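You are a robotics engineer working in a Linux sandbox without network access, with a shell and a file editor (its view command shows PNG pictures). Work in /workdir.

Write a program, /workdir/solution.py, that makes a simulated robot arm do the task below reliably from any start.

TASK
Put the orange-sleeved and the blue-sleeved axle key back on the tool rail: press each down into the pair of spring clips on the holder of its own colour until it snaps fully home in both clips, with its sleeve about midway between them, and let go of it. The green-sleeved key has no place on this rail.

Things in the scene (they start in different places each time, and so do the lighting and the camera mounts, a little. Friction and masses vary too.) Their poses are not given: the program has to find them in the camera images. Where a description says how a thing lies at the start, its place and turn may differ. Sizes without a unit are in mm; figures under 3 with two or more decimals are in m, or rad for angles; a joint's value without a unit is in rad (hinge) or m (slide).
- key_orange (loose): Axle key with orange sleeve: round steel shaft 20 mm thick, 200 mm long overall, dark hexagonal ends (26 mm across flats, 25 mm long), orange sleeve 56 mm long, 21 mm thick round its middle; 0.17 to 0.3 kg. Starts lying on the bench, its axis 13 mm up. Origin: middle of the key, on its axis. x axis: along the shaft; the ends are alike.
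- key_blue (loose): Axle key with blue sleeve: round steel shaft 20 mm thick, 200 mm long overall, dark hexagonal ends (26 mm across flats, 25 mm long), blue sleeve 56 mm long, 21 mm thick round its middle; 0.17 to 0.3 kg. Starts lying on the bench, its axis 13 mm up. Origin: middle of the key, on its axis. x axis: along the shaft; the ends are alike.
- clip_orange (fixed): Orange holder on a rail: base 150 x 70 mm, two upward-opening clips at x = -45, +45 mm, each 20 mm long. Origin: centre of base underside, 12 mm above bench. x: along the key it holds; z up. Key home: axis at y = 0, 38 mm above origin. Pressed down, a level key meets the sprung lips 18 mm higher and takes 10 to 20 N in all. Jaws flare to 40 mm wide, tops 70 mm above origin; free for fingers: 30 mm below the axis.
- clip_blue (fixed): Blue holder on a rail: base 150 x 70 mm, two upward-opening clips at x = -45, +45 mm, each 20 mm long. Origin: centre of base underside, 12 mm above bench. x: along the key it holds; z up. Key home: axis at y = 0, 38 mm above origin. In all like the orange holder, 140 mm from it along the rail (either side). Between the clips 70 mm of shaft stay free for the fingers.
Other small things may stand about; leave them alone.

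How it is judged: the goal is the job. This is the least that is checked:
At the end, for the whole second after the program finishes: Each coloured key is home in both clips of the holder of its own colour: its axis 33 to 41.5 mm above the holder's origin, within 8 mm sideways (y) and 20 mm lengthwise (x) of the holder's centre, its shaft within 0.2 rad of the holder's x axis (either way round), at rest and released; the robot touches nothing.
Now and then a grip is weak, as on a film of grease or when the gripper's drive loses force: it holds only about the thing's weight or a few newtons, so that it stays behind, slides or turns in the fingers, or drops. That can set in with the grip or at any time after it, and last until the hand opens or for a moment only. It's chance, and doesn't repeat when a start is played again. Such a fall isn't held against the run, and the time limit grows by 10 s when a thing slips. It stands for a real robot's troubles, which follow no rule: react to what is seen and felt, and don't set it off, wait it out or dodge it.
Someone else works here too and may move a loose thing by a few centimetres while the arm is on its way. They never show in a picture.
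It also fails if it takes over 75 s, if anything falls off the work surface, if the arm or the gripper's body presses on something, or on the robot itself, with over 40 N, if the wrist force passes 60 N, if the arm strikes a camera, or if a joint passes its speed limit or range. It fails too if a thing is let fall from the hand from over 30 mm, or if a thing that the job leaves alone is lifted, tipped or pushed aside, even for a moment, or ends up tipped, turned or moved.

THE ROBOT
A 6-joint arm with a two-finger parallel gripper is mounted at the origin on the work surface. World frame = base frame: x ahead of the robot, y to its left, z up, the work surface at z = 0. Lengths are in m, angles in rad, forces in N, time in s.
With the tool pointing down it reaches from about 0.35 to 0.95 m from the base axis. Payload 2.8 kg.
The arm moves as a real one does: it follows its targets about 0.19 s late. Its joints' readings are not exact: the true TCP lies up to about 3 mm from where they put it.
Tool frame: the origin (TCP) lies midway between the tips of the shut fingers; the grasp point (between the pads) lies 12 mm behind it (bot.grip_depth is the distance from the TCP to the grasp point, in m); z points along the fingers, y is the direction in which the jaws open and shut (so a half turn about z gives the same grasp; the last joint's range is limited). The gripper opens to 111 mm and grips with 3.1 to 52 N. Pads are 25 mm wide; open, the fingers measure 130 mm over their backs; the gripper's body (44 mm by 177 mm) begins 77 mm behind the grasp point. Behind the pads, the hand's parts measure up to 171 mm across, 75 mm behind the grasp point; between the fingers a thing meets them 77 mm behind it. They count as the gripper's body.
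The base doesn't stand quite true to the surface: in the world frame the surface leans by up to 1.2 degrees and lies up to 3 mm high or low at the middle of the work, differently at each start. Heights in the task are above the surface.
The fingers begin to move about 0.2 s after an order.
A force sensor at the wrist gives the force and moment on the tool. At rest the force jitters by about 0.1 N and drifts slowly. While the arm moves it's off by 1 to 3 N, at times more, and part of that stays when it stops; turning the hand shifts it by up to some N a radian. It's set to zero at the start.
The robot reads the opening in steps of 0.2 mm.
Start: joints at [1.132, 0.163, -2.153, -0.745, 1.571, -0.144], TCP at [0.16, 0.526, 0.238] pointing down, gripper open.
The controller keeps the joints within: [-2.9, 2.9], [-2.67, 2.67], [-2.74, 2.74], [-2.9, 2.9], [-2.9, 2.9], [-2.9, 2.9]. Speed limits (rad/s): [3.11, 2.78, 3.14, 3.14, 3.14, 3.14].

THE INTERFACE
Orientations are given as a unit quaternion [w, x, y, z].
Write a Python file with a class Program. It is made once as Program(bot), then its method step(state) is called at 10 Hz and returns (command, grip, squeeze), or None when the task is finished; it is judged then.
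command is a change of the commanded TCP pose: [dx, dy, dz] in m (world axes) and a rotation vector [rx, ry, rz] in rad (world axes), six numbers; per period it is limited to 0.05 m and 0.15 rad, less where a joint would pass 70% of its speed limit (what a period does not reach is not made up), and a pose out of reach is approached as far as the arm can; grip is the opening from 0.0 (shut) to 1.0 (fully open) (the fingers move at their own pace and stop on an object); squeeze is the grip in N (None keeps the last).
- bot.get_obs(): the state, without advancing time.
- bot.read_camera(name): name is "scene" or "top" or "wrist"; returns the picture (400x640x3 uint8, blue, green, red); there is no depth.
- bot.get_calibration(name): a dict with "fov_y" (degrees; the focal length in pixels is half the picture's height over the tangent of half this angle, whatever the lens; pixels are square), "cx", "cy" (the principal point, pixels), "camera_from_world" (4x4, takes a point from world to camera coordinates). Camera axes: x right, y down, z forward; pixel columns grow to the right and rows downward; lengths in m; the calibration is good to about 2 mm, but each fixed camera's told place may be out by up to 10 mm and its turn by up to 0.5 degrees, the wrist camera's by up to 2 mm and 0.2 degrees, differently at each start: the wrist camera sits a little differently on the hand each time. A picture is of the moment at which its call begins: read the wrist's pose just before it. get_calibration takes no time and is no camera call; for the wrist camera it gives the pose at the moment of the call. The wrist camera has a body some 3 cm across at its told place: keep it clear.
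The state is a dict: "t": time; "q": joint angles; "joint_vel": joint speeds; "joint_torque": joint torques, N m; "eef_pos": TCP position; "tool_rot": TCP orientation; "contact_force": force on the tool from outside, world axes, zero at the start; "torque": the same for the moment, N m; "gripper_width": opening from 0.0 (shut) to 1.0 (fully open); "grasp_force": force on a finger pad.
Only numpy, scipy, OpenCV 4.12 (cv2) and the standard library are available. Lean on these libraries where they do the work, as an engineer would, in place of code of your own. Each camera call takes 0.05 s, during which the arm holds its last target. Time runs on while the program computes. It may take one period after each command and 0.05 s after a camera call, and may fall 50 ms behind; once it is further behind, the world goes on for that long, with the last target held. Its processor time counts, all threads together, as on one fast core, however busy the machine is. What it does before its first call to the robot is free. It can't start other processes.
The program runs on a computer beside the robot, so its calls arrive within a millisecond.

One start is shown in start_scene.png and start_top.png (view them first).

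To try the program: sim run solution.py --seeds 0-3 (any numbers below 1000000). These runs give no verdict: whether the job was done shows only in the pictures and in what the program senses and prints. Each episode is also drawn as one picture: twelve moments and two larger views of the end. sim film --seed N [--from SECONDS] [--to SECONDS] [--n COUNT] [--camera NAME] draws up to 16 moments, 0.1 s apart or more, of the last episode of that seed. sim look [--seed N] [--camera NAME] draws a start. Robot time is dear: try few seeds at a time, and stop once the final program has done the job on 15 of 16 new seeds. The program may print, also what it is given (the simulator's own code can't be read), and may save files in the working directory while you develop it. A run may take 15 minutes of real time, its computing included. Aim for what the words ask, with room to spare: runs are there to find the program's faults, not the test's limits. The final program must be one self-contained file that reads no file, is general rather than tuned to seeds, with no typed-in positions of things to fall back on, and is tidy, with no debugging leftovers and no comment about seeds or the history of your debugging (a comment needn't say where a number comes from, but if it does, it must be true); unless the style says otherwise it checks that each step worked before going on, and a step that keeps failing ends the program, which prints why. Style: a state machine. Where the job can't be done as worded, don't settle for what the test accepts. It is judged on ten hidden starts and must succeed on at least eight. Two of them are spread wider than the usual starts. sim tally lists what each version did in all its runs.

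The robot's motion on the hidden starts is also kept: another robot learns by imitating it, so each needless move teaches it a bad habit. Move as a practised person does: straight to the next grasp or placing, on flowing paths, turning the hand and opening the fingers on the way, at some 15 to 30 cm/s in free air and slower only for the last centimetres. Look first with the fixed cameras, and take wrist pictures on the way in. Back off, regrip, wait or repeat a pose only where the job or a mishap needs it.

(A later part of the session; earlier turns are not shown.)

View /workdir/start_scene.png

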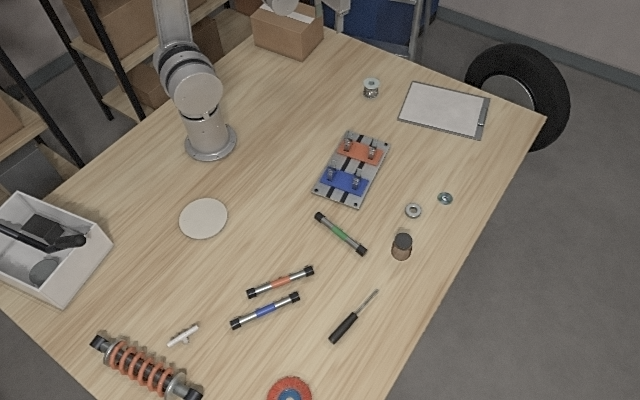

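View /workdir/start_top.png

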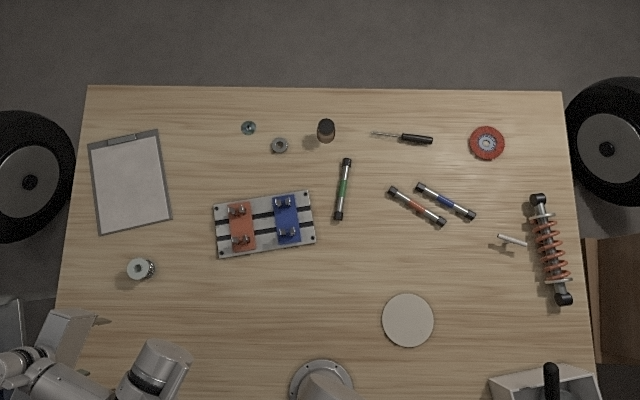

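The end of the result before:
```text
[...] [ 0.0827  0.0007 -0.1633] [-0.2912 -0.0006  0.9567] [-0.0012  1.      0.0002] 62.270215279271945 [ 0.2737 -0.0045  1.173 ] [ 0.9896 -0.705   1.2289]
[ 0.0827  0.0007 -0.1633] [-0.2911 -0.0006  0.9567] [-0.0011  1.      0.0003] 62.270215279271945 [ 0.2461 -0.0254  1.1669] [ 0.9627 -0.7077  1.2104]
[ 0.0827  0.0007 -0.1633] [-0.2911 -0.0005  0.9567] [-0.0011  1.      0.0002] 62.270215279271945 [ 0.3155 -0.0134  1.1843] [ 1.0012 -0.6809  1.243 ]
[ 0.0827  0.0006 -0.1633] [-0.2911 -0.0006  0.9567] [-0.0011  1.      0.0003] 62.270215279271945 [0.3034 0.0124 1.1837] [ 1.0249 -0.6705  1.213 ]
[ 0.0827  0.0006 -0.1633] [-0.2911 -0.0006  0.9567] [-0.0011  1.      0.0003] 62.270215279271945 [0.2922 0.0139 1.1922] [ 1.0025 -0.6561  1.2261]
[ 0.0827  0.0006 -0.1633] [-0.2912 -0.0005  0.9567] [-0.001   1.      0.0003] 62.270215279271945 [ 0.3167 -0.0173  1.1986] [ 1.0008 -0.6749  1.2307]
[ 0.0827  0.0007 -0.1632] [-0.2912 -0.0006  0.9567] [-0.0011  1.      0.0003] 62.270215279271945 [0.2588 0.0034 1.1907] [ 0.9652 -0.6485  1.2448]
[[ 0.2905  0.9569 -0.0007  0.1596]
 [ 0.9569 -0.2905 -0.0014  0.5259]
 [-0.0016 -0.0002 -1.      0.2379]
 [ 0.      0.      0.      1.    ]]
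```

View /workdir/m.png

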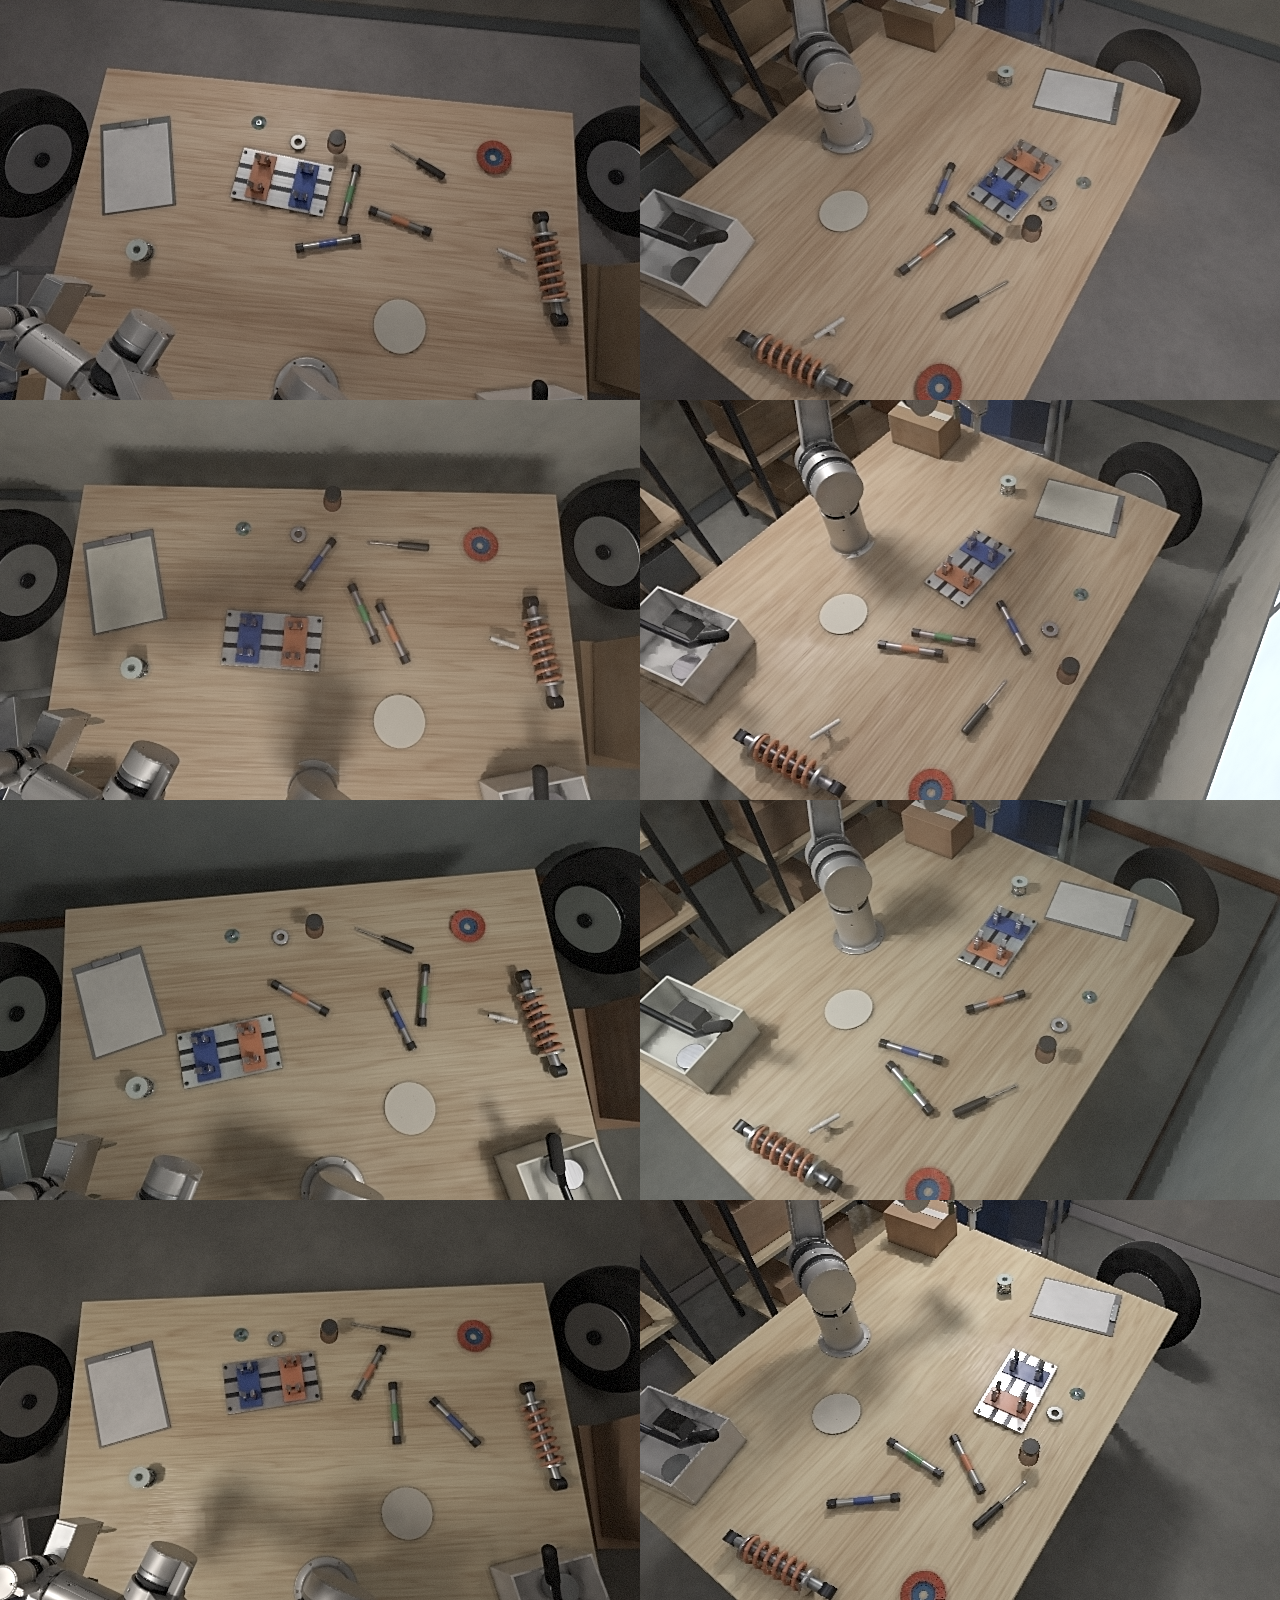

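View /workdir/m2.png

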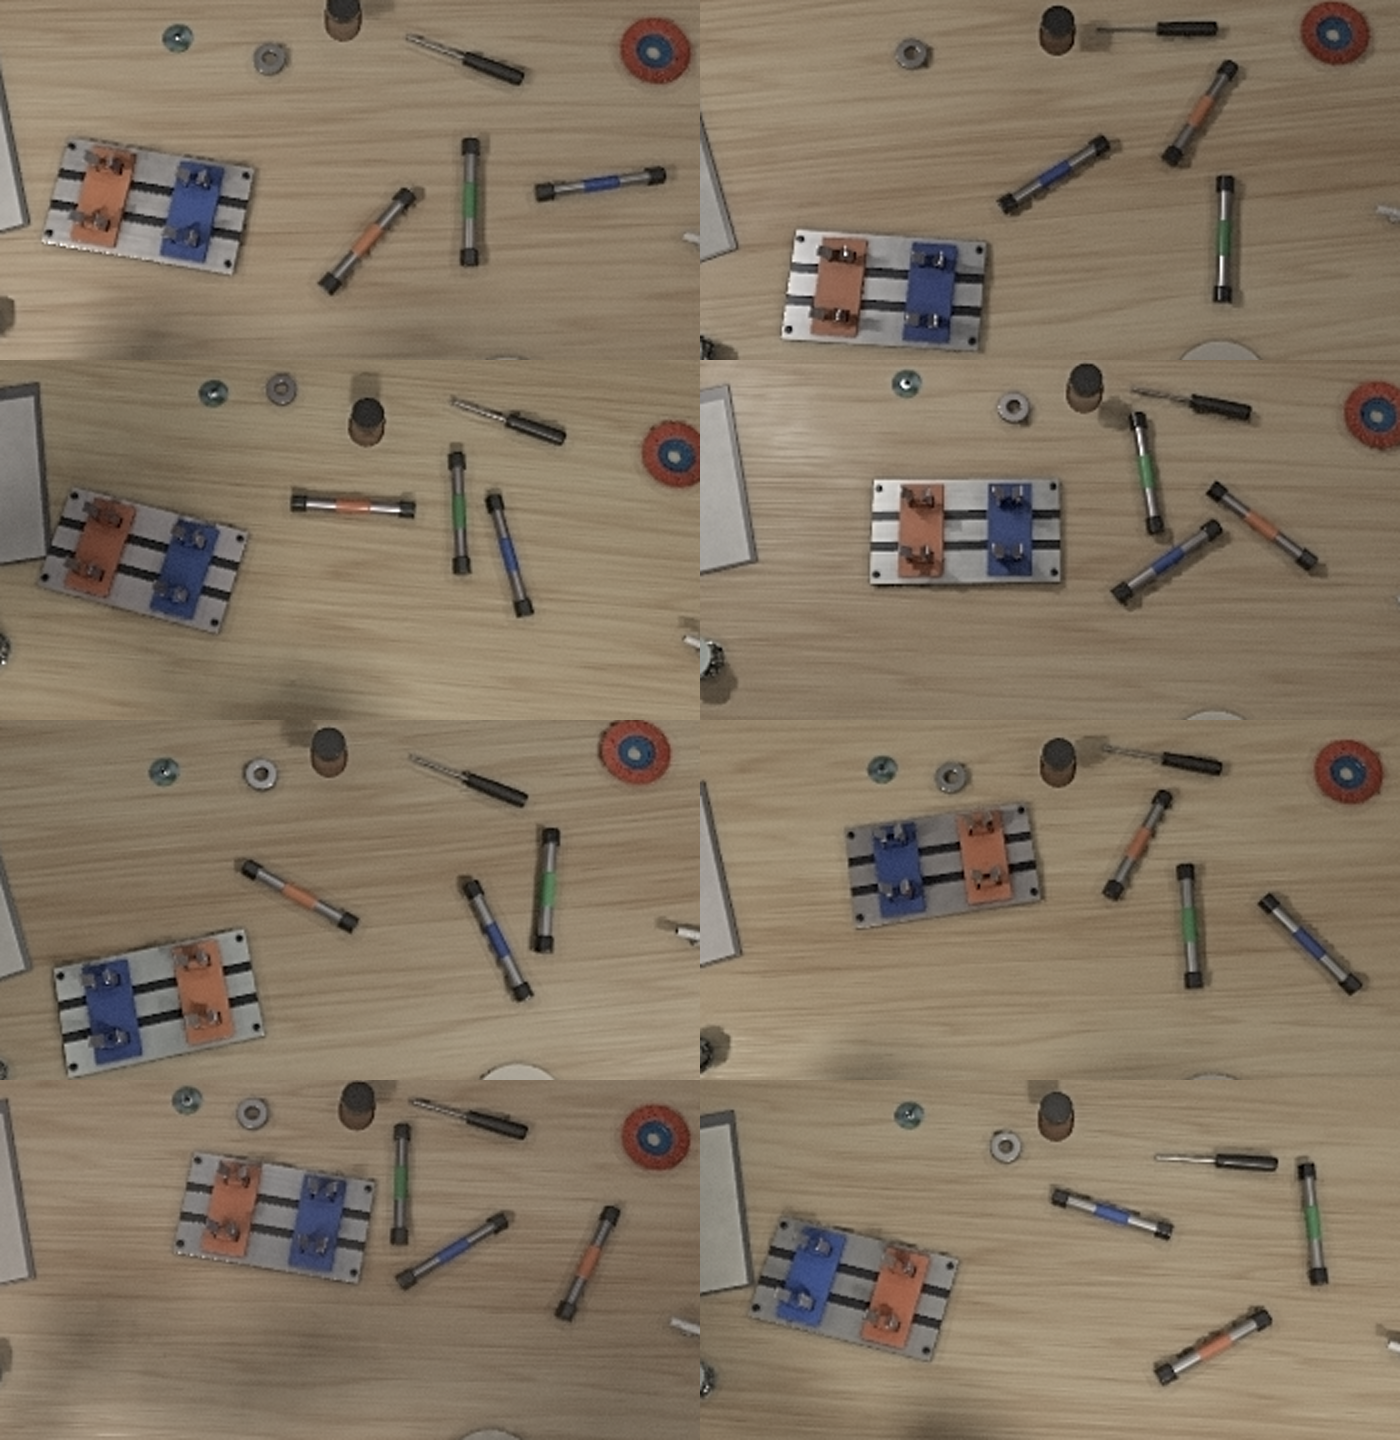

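```bash
cd /workdir; cat > b.py <<'E'
import pickle,glob,numpy as np,cv2
rows=[]
def bird(cal,img,z,res=0.002):
    f=200/np.tan(np.radians(cal['fov_y'])/2);K=np.array([[f,0,cal['cx']],[0,f,cal['cy']],[0,0,1]])
    P=K@cal['camera_from_world'][:3]
    G=np.array([[0,-res,1.0],[-res,0,0.5],[0,0,z],[0,0,1]])
    return cv2.warpPerspective(img,P@G,(550,350),flags=cv2.INTER_LINEAR|cv2.WARP_INVERSE_MAP)
for f in sorted(glob.glob('data/s0_*'))[::3]:
    d=pickle.load(open(f,'rb'))
    b=bird(*d['top'],0.02); b2=bird(*d['scene'],0.02)
    l=np.log(b.astype(np.float32)+8)
    o=l[...,2]-l[...,1]-0.5*(l[...,1]-l[...,0]); bl=l[...,0]-l[...,2]; g=l[...,1]-l[...,2]
    v=np.clip(np.dstack([bl,g*2,o*2])*255,0,255).astype(np.uint8)
    rows.append(np.hstack([b,b2,v]))
cv2.imwrite('m.png',np.vstack(rows))
E
python3 b.py
```

View /workdir/m.png

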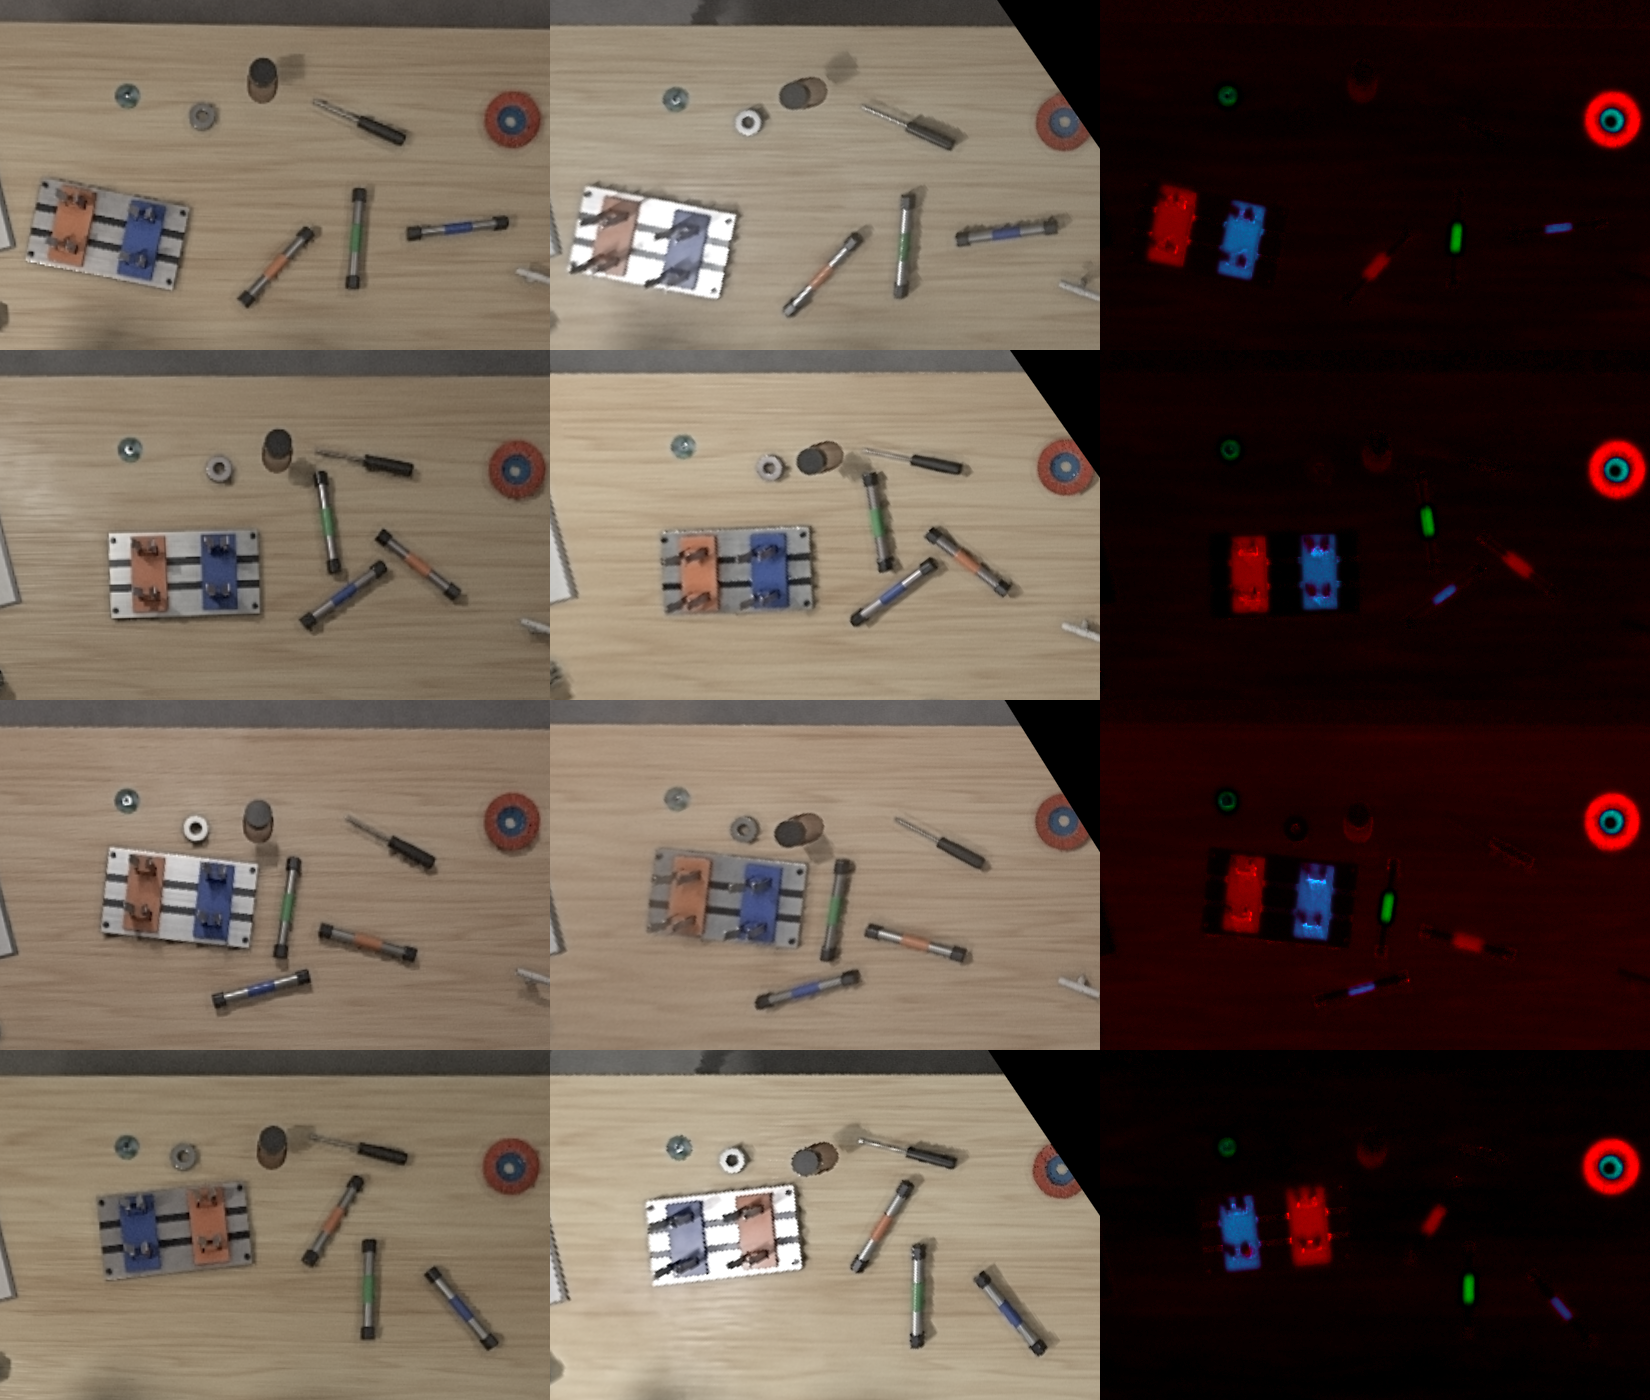

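```bash
cd /workdir; cat > probe1.py <<'E'
import numpy as np, cv2, pickle, time
from scipy.spatial.transform import Rotation as Rot
def bird(cal,img,z,res=0.002):
    f=200/np.tan(np.radians(cal['fov_y'])/2);K=np.array([[f,0,cal['cx']],[0,f,cal['cy']],[0,0,1]])
    P=K@cal['camera_from_world'][:3]
    G=np.array([[0,-res,1.0],[-res,0,0.5],[0,0,z],[0,0,1]])
    return cv2.warpPerspective(img,P@G,(520,350),flags=cv2.INTER_LINEAR|cv2.WARP_INVERSE_MAP),G
def coarse(cal,img):
    b,G=bird(cal,img,0.018); l=np.log(cv2.GaussianBlur(b,(0,0),1).astype(np.float32)+8)
    o=l[...,2]-l[...,1]-0.5*(l[...,1]-l[...,0]); o-=np.median(o); bl=l[...,0]-l[...,2]
    out={}
    for c,m in (('o',o>0.12),('b',bl>0.15)):
        n,lab,st,ce=cv2.connectedComponentsWithStats(m.astype(np.uint8))
        for i in range(1,n):
            v,u=np.nonzero(lab==i)
            if len(u)<80: continue
            p=(G@np.c_[u,v,np.ones(len(u))].T).T[:,:2]
            w,V=np.linalg.eigh(np.cov(p.T)); L=np.sqrt(12*w)
            yaw=np.arctan(V[1,1]/V[0,1])
            if 0.04<L[1]<0.075 and L[0]<0.035: out['k'+c]=(p.mean(0),yaw)
            if 0.12<L[1]<0.18 and L[0]<0.09: out['h'+c]=(p.mean(0),yaw)
    return out
def down(y): return Rot.from_matrix([[np.cos(y),np.sin(y),0],[np.sin(y),-np.cos(y),0],[0,0,-1]])
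class Program:
    def __init__(s,bot):
        s.bot=bot; s.log=[]; s.pics=[]
        s.pic('top'); s.pic('scene'); s.o=coarse(s.pics[0]['cal'],s.pics[0]['img']); print(s.o)
        o=bot.get_obs(); s.p=o['eef_pos'].copy(); s.R=Rot.from_quat(o['tool_rot'],scalar_first=True); s.g=s.run(); s.v=np.zeros(3)
    def pic(s,n,tag=''):
        o=s.bot.get_obs(); c=s.bot.get_calibration(n); s.pics.append(dict(n=n,obs=o,cal=c,img=s.bot.read_camera(n),tag=tag))
    def go(s,p,yaw,grip,v=0.25,every=3,tag=''):
        p0=s.p.copy();R0=s.R;r=(down(yaw)*R0.inv()).as_rotvec()
        n=int(max(np.linalg.norm(p-p0)/v*13,np.linalg.norm(r)*12,4))
        for i in range(1,n+1):
            if every and i%every==0: s.pic('wrist',tag)
            a=(1-np.cos(np.pi*i/n))/2; q=p0+a*(p-p0); R=Rot.from_rotvec(r*a)*R0
            c=np.r_[q-s.p,(R*s.R.inv()).as_rotvec()]; s.p=q; s.R=R
            yield c,grip,40
    def wait(s,n,grip):
        for i in range(n): yield np.zeros(6),grip,40
    def run(s):
        k,ky=s.o['ko'];h,hy=s.o['ho']
        yield from s.go(np.r_[k,0.13],ky,0.5,tag='fly')
        yield from s.go(np.r_[k,0.05],ky,0.5,v=0.1,tag='down')
        yield from s.wait(5,0.5); s.pic('wrist','still'); s.pic('top'); s.pic('scene')
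        yield from s.go(np.r_[k,0.010],ky,0.5,v=0.06,tag='down2')
        yield from s.wait(3,0.5)
        yield from s.wait(12,0); s.pic('wrist','held')
        yield from s.go(np.r_[k,0.12],ky,0,tag='lift')
        yield from s.go(np.r_[h,0.13],hy,0,tag='carry')
        yield from s.go(np.r_[h,0.095],hy,0,v=0.06,tag='over')
        yield from s.wait(5,0); s.pic('wrist','still'); s.pic('top'); s.pic('scene')
    def step(s,st):
        s.log.append((st,s.p.copy()))
        try: return next(s.g)
        except StopIteration:
            pickle.dump((s.o,s.log,s.pics),open(f'data/p1_{time.time_ns()}.pkl','wb'))
E
sim run probe1.py --seeds 0-1; cat > c.py <<'E'
import pickle,glob,numpy as np,cv2
np.set_printoptions(precision=4,suppress=True,linewidth=200)
o,log,pics=pickle.load(open(sorted(glob.glob('data/p1_*'))[0],'rb'))
for st,p in log: print(f"{st['t']:.2f}",p,st['eef_pos'],st['contact_force'].round(1),st['torque'].round(2),round(st['gripper_width']*111,1),round(st['grasp_force'],1))
w=[p for p in pics if p['n']=='wrist']; print(len(w))
ims=[]
for p in w:
    i=p['img'].copy(); cv2.putText(i,f"{p['tag']} {p['obs']['t']:.2f} z{p['obs']['eef_pos'][2]:.3f}",(5,20),0,0.6,(0,0,255),2); ims.append(i)
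ims=[ims[int(i)] for i in np.linspace(2,len(ims)-1,15)]
cv2.imwrite('m.png',np.vstack([np.hstack(ims[i:i+3]) for i in range(0,15,3)]))
E
python3 c.py
```

View /workdir/m.png

```text
seed 0: ran (14.05 s)
  peaks (forces smoothed over 0.04 s; joint_speed as a share of its limit): {'wrist_N': 10.03, 'joint_speed': 0.4}
  printed:
    {'ho': (array([0.54898689, 0.35537954]), np.float64(-0.2029766172017512)), 'ko': (array([ 0.46767474, -0.05232526]), np.float64(-0.7256895339576735)), 'hb': (array([0.52001199, 0.21692319]), np.float64(-0.21587228930420074)), 'kb': (array([ 0.54532489, -0.41683544]), np.float64(-1.4444458993732714))}
seed 1: ran (15.55 s)
  peaks (forces smoothed over 0.04 s; joint_speed as a share of its limit): {'wrist_N': 8.01, 'joint_speed': 0.24}
  printed:
    {'ho': (array([0.59797029, 0.32728768]), np.float64(0.15456235497021995)), 'ko': (array([ 0.61475843, -0.17007303]), np.float64(-1.4787610208206594)), 'hb': (array([0.62201456, 0.19120495]), np.float64(0.16397966448153953)), 'kb': (array([0.56720635, 0.0229127 ]), np.float64(-0.30578833897003366))}
seed 0 drawn, picture: /workdir/pics/film_14_0.png
seed 1 drawn, picture: /workdir/pics/film_14_1.png
2 run
0.10 [0.1596 0.5259 0.2378] [0.1596 0.5259 0.2378] [-0.  -0.1  0.1] [-0.01  0.    0.01] 111.0 0.0
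0.20 [0.1603 0.5246 0.2376] [0.1596 0.5259 0.2378] [-0.2 -0.  -0.2] [-0.02 -0.01 -0.01] 111.0 0.0
0.30 [0.1622 0.5209 0.2369] [0.1596 0.5259 0.2378] [-0.1  0.  -0.1] [-0.01  0.02  0.  ] 111.0 0.0
0.45 [0.1655 0.5148 0.2358] [0.1605 0.5243 0.2372] [0.1 0.3 0.3] [0.02 0.01 0.  ] 97.7 0.0
0.55 [0.17   0.5063 0.2342] [0.1628 0.5198 0.2362] [-0.5  0.7 -1.2] [ 0.02  0.02 -0.  ] 85.6 0.0
0.65 [0.1758 0.4956 0.2322] [0.1667 0.5127 0.2353] [-0.6  1.7  0.3] [0.02 0.02 0.01] 73.2 0.0
0.80 [0.1827 0.4826 0.2298] [0.1739 0.5001 0.234 ] [-0.8  0.7 -0.5] [-0.    0.02  0.  ] 57.5 0.0
0.90 [0.1907 0.4675 0.227 ] [0.1789 0.491  0.2321] [-1.  -0.2 -0.3] [ 0.04  0.01 -0.  ] 55.7 0.0
1.00 [0.1998 0.4504 0.2238] [0.1855 0.4781 0.2291] [ 0.1  0.7 -1.1] [0.03 0.02 0.02] 55.5 0.0
1.15 [0.2099 0.4315 0.2203] [0.1968 0.4574 0.2259] [ 0.7  0.3 -0. ] [-0.01  0.02  0.  ] 55.5 0.0
1.25 [0.2208 0.411  0.2164] [0.2043 0.4438 0.2234] [-0.7  0.7  0.2] [ 0.03  0.03 -0.01] 55.5 0.0
1.35 [0.2326 0.389  0.2123] [0.2136 0.426  0.2195] [-1.   1.9 -2.4] [0.   0.02 0.  ] 55.5 0.0
1.50 [0.245  0.3656 0.208 ] [0.2284 0.3985 0.215 ] [ 0.6  1.6 -0. ] [-0.01 -0.01  0.  ] 55.5 0.0
1.60 [0.258  0.3412 0.2034] [0.2378 0.3812 0.2118] [-0.1  2.1  0.7] [ 0.04  0.03 -0.01] 55.5 0.0
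1.70 [0.2715 0.3159 0.1987] [0.2492 0.3596 0.2074] [-0.1  0.5 -0.3] [-0.01  0.01  0.  ] 55.5 0.0
1.85 [0.2853 0.2899 0.1938] [0.2665 0.3272 0.2018] [ 1.2 -0.4 -0.8] [-0.   -0.   -0.02] 55.5 0.0
1.95 [0.2994 0.2634 0.1889] [0.2772 0.3076 0.1983] [ 2.3  0.3 -0.9] [ 0.03  0.01 -0.  ] 55.5 0.0
2.05 [0.3136 0.2368 0.1839] [0.2899 0.284  0.1937] [2.5 0.6 0.4] [ 0.02  0.   -0.02] 55.5 0.0
2.20 [0.3279 0.2101 0.1789] [0.3084 0.2492 0.1876] [-1.7 -0.9  0. ] [-0.02 -0.02 -0.01] 55.5 0.0
2.30 [0.3419 0.1836 0.174 ] [0.3201 0.2289 0.1861] [-0.1  2.   1.5] [ 0.02  0.   -0.01] 55.5 0.0
2.40 [0.3558 0.1577 0.1692] [0.3335 0.2052 0.1831] [ 0.2 -0.3 -1.3] [0.01 0.02 0.01] 55.5 0.0
2.55 [0.3693 0.1323 0.1644] [0.3515 0.1703 0.1758] [-0.  -0.4 -0.3] [-0.02  0.01 -0.  ] 55.5 0.0
2.65 [0.3823 0.1079 0.1599] [0.3622 0.1504 0.1724] [ 0.7 -0.1  0.3] [0.01 0.02 0.01] 55.5 0.0
2.75 [0.3947 0.0846 0.1555] [0.3734 0.1277 0.1679] [ 1.7  1.7 -1.8] [-0.02  0.01 -0.01] 55.5 0.0
2.90 [0.4065 0.0626 0.1514] [0.3853 0.0957 0.1583] [ 0.9 -1.6  0.2] [-0.04 -0.01  0.01] 55.5 0.0
3.00 [0.4174 0.042  0.1476] [0.3949 0.0782 0.1555] [-1.1 -2.8  0.9] [-0.01  0.   -0.01] 55.5 0.0
3.10 [0.4275 0.0231 0.1441] [0.4057 0.059  0.1526] [1.6 1.5 0.9] [-0.    0.01  0.01] 55.5 0.0
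3.25 [0.4366 0.0061 0.1409] [0.419  0.0328 0.1469] [ 0.5 -1.1  0.4] [-0.03  0.   -0.01] 55.5 0.0
3.35 [ 0.4446 -0.009   0.1381] [0.4265 0.0188 0.1446] [-0.5 -2.3  0.3] [-0.01 -0.01  0.  ] 55.5 0.0
3.45 [ 0.4515 -0.022   0.1357] [0.4347 0.0041 0.1424] [-0.4 -0.6  1.4] [-0.    0.   -0.02] 55.5 0.0
3.60 [ 0.4573 -0.0328  0.1336] [ 0.446  -0.0151  0.1383] [-0.6 -0.5 -1.6] [-0.06 -0.    0.  ] 55.5 0.0
3.70 [ 0.4618 -0.0413  0.1321] [ 0.4519 -0.0244  0.1361] [ 0.1 -1.2  0.3] [-0.01  0.01 -0.01] 55.5 0.0
3.80 [ 0.4651 -0.0474  0.1309] [ 0.4575 -0.0334  0.1343] [ 0.9 -1.2  0.6] [-0.03 -0.03 -0.01] 55.5 0.0
3.95 [ 0.467  -0.0511  0.1302] [ 0.4631 -0.0436  0.1319] [ 0.2 -0.2 -0.6] [-0.03  0.01 -0.02] 55.5 0.0
4.05 [ 0.4677 -0.0523  0.13  ] [ 0.4653 -0.0475  0.1312] [ 0.4 -0.4 -0. ] [ 0.   -0.02 -0.01] 55.5 0.0
4.15 [ 0.4677 -0.0523  0.128 ] [ 0.4668 -0.0502  0.131 ] [ 0.3 -1.  -0.1] [-0.04 -0.01 -0.01] 55.5 0.0
4.25 [ 0.4677 -0.0523  0.1224] [ 0.4678 -0.0514  0.1303] [ 0.3 -1.   0.5] [-0.03  0.   -0.  ] 55.5 0.0
4.40 [ 0.4677 -0.0523  0.1135] [ 0.4694 -0.0521  0.126 ] [-0.8 -0.3 -0.1] [-0.02  0.03 -0.01] 55.5 0.0
4.50 [ 0.4677 -0.0523  0.1024] [ 0.4715 -0.0528  0.1218] [ 0.3 -0.6  0. ] [-0.03  0.01 -0.  ] 55.5 0.0
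4.60 [ 0.4677 -0.0523  0.09  ] [ 0.4729 -0.0532  0.114 ] [ 0.9 -0.2  0.3] [-0.02  0.01 -0.01] 55.5 0.0
4.75 [ 0.4677 -0.0523  0.0776] [ 0.4717 -0.0529  0.0969] [-0.4 -1.9  0.4] [-0.02  0.01 -0.01] 55.5 0.0
4.85 [ 0.4677 -0.0523  0.0665] [ 0.472 -0.053  0.088] [ 0.5 -1.6 -0.2] [-0.02  0.    0.01] 55.5 0.0
4.95 [ 0.4677 -0.0523  0.0576] [ 0.4724 -0.0531  0.0778] [ 0.7 -0.5  0.1] [-0.03  0.01 -0.02] 55.5 0.0
5.10 [ 0.4677 -0.0523  0.052 ] [ 0.4709 -0.0527  0.0623] [-0.9 -0.5 -1.5] [-0.01 -0.    0.01] 55.5 0.0
5.20 [ 0.4677 -0.0523  0.05  ] [ 0.4698 -0.0524  0.0567] [ 0.  -1.6 -0.7] [-0.04  0.01 -0.  ] 55.5 0.0
5.30 [ 0.4677 -0.0523  0.05  ] [ 0.4691 -0.0522  0.0533] [ 0.7 -0.9 -0.5] [-0.03  0.   -0.02] 55.5 0.0
5.40 [ 0.4677 -0.0523  0.05  ] [ 0.4687 -0.0521  0.0517] [-0.1 -0.2 -0.6] [-0.02  0.01 -0.  ] 55.5 0.0
5.50 [ 0.4677 -0.0523  0.05  ] [ 0.4686 -0.0521  0.0515] [-0.  -0.8 -0.2] [-0.02  0.01 -0.02] 55.5 0.0
5.60 [ 0.4677 -0.0523  0.05  ] [ 0.4686 -0.0521  0.0516] [ 0.1 -1.  -0.1] [-0.03 -0.01  0.  ] 55.5 0.0
5.70 [ 0.4677 -0.0523  0.05  ] [ 0.4684 -0.052   0.0514] [ 0.1 -0.7  0.1] [-0.03  0.02  0.01] 55.5 0.0
5.95 [ 0.4677 -0.0523  0.0485] [ 0.468  -0.0519  0.0508] [ 0.6 -0.7  0. ] [-0.03  0.01 -0.01] 55.5 0.0
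6.05 [ 0.4677 -0.0523  0.0441] [ 0.4682 -0.052   0.0503] [ 0.2 -0.7  0.3] [-0.02  0.    0.  ] 55.5 0.0
6.20 [ 0.4677 -0.0523  0.0377] [ 0.4676 -0.0518  0.0462] [ 0.2 -0.8  0.4] [-0.03 -0.02 -0.  ] 55.5 0.0
6.30 [ 0.4677 -0.0523  0.03  ] [ 0.4671 -0.0516  0.042 ] [-0.5 -1.4  0.4] [-0.02  0.01 -0.  ] 55.5 0.0
6.40 [ 0.4677 -0.0523  0.0223] [ 0.4661 -0.0513  0.0355] [-0.  -0.8 -0.4] [-0.03 -0.02 -0.01] 55.5 0.0
6.55 [ 0.4677 -0.0523  0.0159] [ 0.4642 -0.0508  0.0237] [-1.  -1.5 -0.7] [-0.02  0.    0.01] 55.5 0.0
6.65 [ 0.4677 -0.0523  0.0115] [ 0.4657 -0.0513  0.0193] [ 0.8 -0.9 -0.2] [-0.01 -0.01 -0.02] 55.5 0.0
6.75 [ 0.4677 -0.0523  0.01  ] [ 0.4668 -0.0517  0.0152] [ 0.3 -0.7  0.2] [-0.03 -0.01 -0.  ] 55.5 0.0
6.85 [ 0.4677 -0.0523  0.01  ] [ 0.4668 -0.0521  0.0118] [ 0.8 -0.8  0.3] [-0.02 -0.03  0.  ] 55.5 0.0
6.95 [ 0.4677 -0.0523  0.01  ] [ 0.4671 -0.0521  0.0105] [-0.1 -0.4  0.2] [-0.02 -0.01  0.01] 55.5 0.0
7.05 [ 0.4677 -0.0523  0.01  ] [ 0.4676 -0.0523  0.0108] [ 0.1 -0.9  0.2] [-0.04  0.   -0.  ] 55.5 0.0
7.15 [ 0.4677 -0.0523  0.01  ] [ 0.4679 -0.0524  0.011 ] [-0.  -0.4  0. ] [-0.02  0.01  0.  ] 55.5 0.0
7.25 [ 0.4677 -0.0523  0.01  ] [ 0.468  -0.0524  0.011 ] [-0.1 -0.5 -0.2] [-0.01  0.    0.  ] 55.5 0.0
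7.35 [ 0.4677 -0.0523  0.01  ] [ 0.468  -0.0524  0.0111] [ 0.3 -0.2  0.2] [-0.01 -0.01 -0.02] 48.0 0.0
7.45 [ 0.4677 -0.0523  0.01  ] [ 0.4681 -0.0524  0.0111] [ 0.2 -0.6  0.1] [-0.   -0.   -0.01] 36.3 0.0
7.55 [ 0.4677 -0.0523  0.01  ] [ 0.468  -0.0525  0.0111] [-0.3 -1.2  0.2] [-0.16  0.1  -0.01] 23.9 0.3
7.65 [ 0.4677 -0.0523  0.01  ] [ 0.4681 -0.0525  0.011 ] [-1.7  0.   4.6] [ 0.11  0.36 -0.01] 19.2 40.0
7.75 [ 0.4677 -0.0523  0.01  ] [ 0.4682 -0.0526  0.011 ] [-2.7  0.8  8.9] [ 0.21  0.6  -0.03] 19.2 40.0
7.85 [ 0.4677 -0.0523  0.01  ] [ 0.4681 -0.0526  0.011 ] [-3.   0.8  9.2] [ 0.24  0.64 -0.01] 19.2 40.0
7.95 [ 0.4677 -0.0523  0.01  ] [ 0.4682 -0.0526  0.0111] [-2.8  0.9  9.3] [ 0.23  0.64 -0.02] 19.2 40.0
8.05 [ 0.4677 -0.0523  0.01  ] [ 0.4682 -0.0526  0.011 ] [-2.8  1.1  9.2] [ 0.24  0.65 -0.02] 19.2 40.0
8.15 [ 0.4677 -0.0523  0.01  ] [ 0.4681 -0.0526  0.011 ] [-2.9  1.1  9.4] [ 0.23  0.66 -0.02] 19.2 40.0
8.25 [ 0.4677 -0.0523  0.01  ] [ 0.4681 -0.0525  0.011 ] [-2.9  0.8  9.6] [ 0.24  0.64 -0.02] 19.2 40.0
8.40 [ 0.4677 -0.0523  0.0205] [ 0.4682 -0.0525  0.011 ] [-2.9  0.7  9.2] [ 0.23  0.64 -0.01] 19.2 40.0
8.50 [ 0.4677 -0.0523  0.048 ] [ 0.4673 -0.0523  0.0121] [ 0.2 -0.3 -3.8] [-0.01  0.01  0.01] 19.2 40.0
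8.65 [ 0.4677 -0.0523  0.082 ] [ 0.4704 -0.0532  0.035 ] [ 0.5 -3.9 -3.9] [-0.06 -0.08 -0.01] 19.2 40.0
8.75 [ 0.4677 -0.0523  0.1095] [ 0.4709 -0.0533  0.0568] [ 1.9 -0.1 -2.8] [-0.01  0.02 -0.01] 19.2 40.0
8.85 [ 0.4677 -0.0523  0.12  ] [ 0.471  -0.0534  0.0844] [-1.4  0.1 -3.9] [-0.03 -0.02  0.  ] 19.2 40.0
8.95 [ 0.4681 -0.05    0.1201] [ 0.4707 -0.0533  0.1082] [-2.6 -2.  -2. ] [-0.02  0.04  0.  ] 19.2 40.0
9.05 [ 0.4695 -0.0433  0.1202] [ 0.471  -0.0534  0.1194] [-0.5 -1.7 -0.8] [-0.08 -0.02 -0.01] 19.2 40.0
9.20 [ 0.4717 -0.0321  0.1205] [ 0.4688 -0.0475  0.1181] [ 0.2 -2.  -3. ] [-0.08  0.02 -0.01] 19.2 40.0
9.30 [ 0.4747 -0.0169  0.1209] [ 0.4696 -0.0396  0.1175] [-0.2 -1.9 -3.2] [-0.11 -0.02 -0.01] 19.2 40.0
9.40 [0.4785 0.0021 0.1213] [ 0.4721 -0.0273  0.1183] [-1.5 -1.5 -1. ] [-0.08  0.01  0.01] 19.2 40.0
9.55 [0.483  0.0244 0.1219] [ 0.4771 -0.0049  0.1204] [ 0.6 -0.9 -3.2] [-0.05  0.02 -0.  ] 19.2 40.0
9.65 [0.488  0.0496 0.1225] [0.4807 0.0108 0.1218] [ 1.5 -2.8 -2.1] [-0.1   0.02  0.  ] 19.2 40.0
9.75 [0.4935 0.0771 0.1232] [0.4859 0.0316 0.1246] [-0.  -2.1 -2.3] [-0.09  0.02 -0.  ] 19.2 40.0
9.90 [0.4993 0.1062 0.1239] [0.4934 0.0657 0.1273] [-1.4  0.3 -3.1] [-0.04  0.   -0.  ] 19.2 40.0
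10.00 [0.5053 0.1363 0.1246] [0.4976 0.0874 0.1276] [-0.   0.8 -3.5] [-0.08  0.02 -0.01] 19.2 40.0
10.10 [0.5114 0.1668 0.1254] [0.5032 0.1139 0.1285] [ 1.6 -1.  -2.6] [-0.07 -0.01 -0.  ] 19.2 40.0
10.25 [0.5174 0.1969 0.1261] [0.5108 0.1539 0.1293] [-2.3  0.3 -2.3] [-0.    0.01 -0.01] 19.2 40.0
10.35 [0.5232 0.226  0.1268] [0.5152 0.1772 0.1299] [ 0.1 -3.  -3.7] [-0.08  0.02 -0.01] 19.2 40.0
10.45 [0.5287 0.2535 0.1275] [0.521  0.2041 0.1311] [-0.3  0.7 -3.3] [-0.03 -0.02 -0.  ] 19.2 40.0
10.60 [0.5337 0.2786 0.1281] [0.5278 0.2418 0.1315] [ 1.2 -1.2 -2.2] [ 0.   -0.01 -0.01] 19.2 40.0
10.70 [0.5381 0.301  0.1287] [0.5315 0.2622 0.1319] [ 2.  -2.  -0.3] [-0.04 -0.01 -0.  ] 19.2 40.0
10.80 [0.5419 0.32   0.1291] [0.5362 0.2841 0.1332] [-1.5 -2.9 -1.7] [-0.02 -0.03  0.  ] 19.2 40.0
10.95 [0.545  0.3352 0.1295] [0.541  0.3121 0.1332] [ 1.6 -1.1 -2.6] [ 0.02 -0.02  0.01] 19.2 40.0
11.05 [0.5472 0.3463 0.1298] [0.5434 0.3253 0.1329] [ 2.1 -0.1 -2.2] [-0.03 -0.01  0.  ] 19.2 40.0
11.15 [0.5485 0.3531 0.1299] [0.546  0.3374 0.1324] [-0.6 -0.1 -2.9] [ 0.   -0.02 -0.01] 19.2 40.0
11.30 [0.549  0.3554 0.13  ] [0.5479 0.3497 0.1306] [-0.4 -0.8 -2. ] [ 0.02 -0.02 -0.01] 19.2 40.0
11.40 [0.549  0.3554 0.1283] [0.5485 0.3532 0.1304] [ 0.2 -0.6 -2.6] [-0.02 -0.02 -0.  ] 19.2 40.0
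11.50 [0.549  0.3554 0.1234] [0.549  0.3548 0.1301] [ 0.3 -0.4 -3. ] [ 0.   -0.03 -0.02] 19.2 40.0
11.65 [0.549  0.3554 0.1164] [0.5479 0.3547 0.1245] [ 0.2 -0.6 -1.9] [-0.03  0.02 -0.01] 19.2 40.0
11.75 [0.549  0.3554 0.1086] [0.5495 0.3556 0.1215] [ 0.6 -1.6 -1.7] [-0.02 -0.01 -0.01] 19.2 40.0
11.85 [0.549  0.3554 0.1016] [0.5509 0.3564 0.1162] [-0.2 -1.2 -1.5] [-0.03 -0.01 -0.  ] 19.2 40.0
12.00 [0.549  0.3554 0.0967] [0.5511 0.3566 0.1059] [ 0.7 -1.2 -3.2] [-0.02 -0.03 -0.  ] 19.2 40.0
12.10 [0.549  0.3554 0.095 ] [0.5501 0.3561 0.1008] [ 0.2 -0.5 -2.9] [-0.01 -0.01  0.01] 19.2 40.0
12.20 [0.549  0.3554 0.095 ] [0.5497 0.356  0.0977] [ 0.5 -0.8 -2. ] [ 0.   -0.   -0.01] 19.2 40.0
12.30 [0.549  0.3554 0.095 ] [0.5495 0.3558 0.0963] [-0.1 -0.  -2.6] [ 0.01 -0.01 -0.01] 19.2 40.0
12.40 [0.549  0.3554 0.095 ] [0.5495 0.3559 0.0961] [-0.2 -0.  -2.1] [-0.02 -0.03 -0.01] 19.2 40.0
12.50 [0.549  0.3554 0.095 ] [0.5495 0.3559 0.0962] [ 0.3 -0.1 -2.1] [-0.   -0.02 -0.01] 19.2 40.0
12.60 [0.549  0.3554 0.095 ] [0.5494 0.3558 0.0961] [ 0.5 -0.1 -2.1] [ 0.01 -0.01 -0.01] 19.2 40.0
29
```

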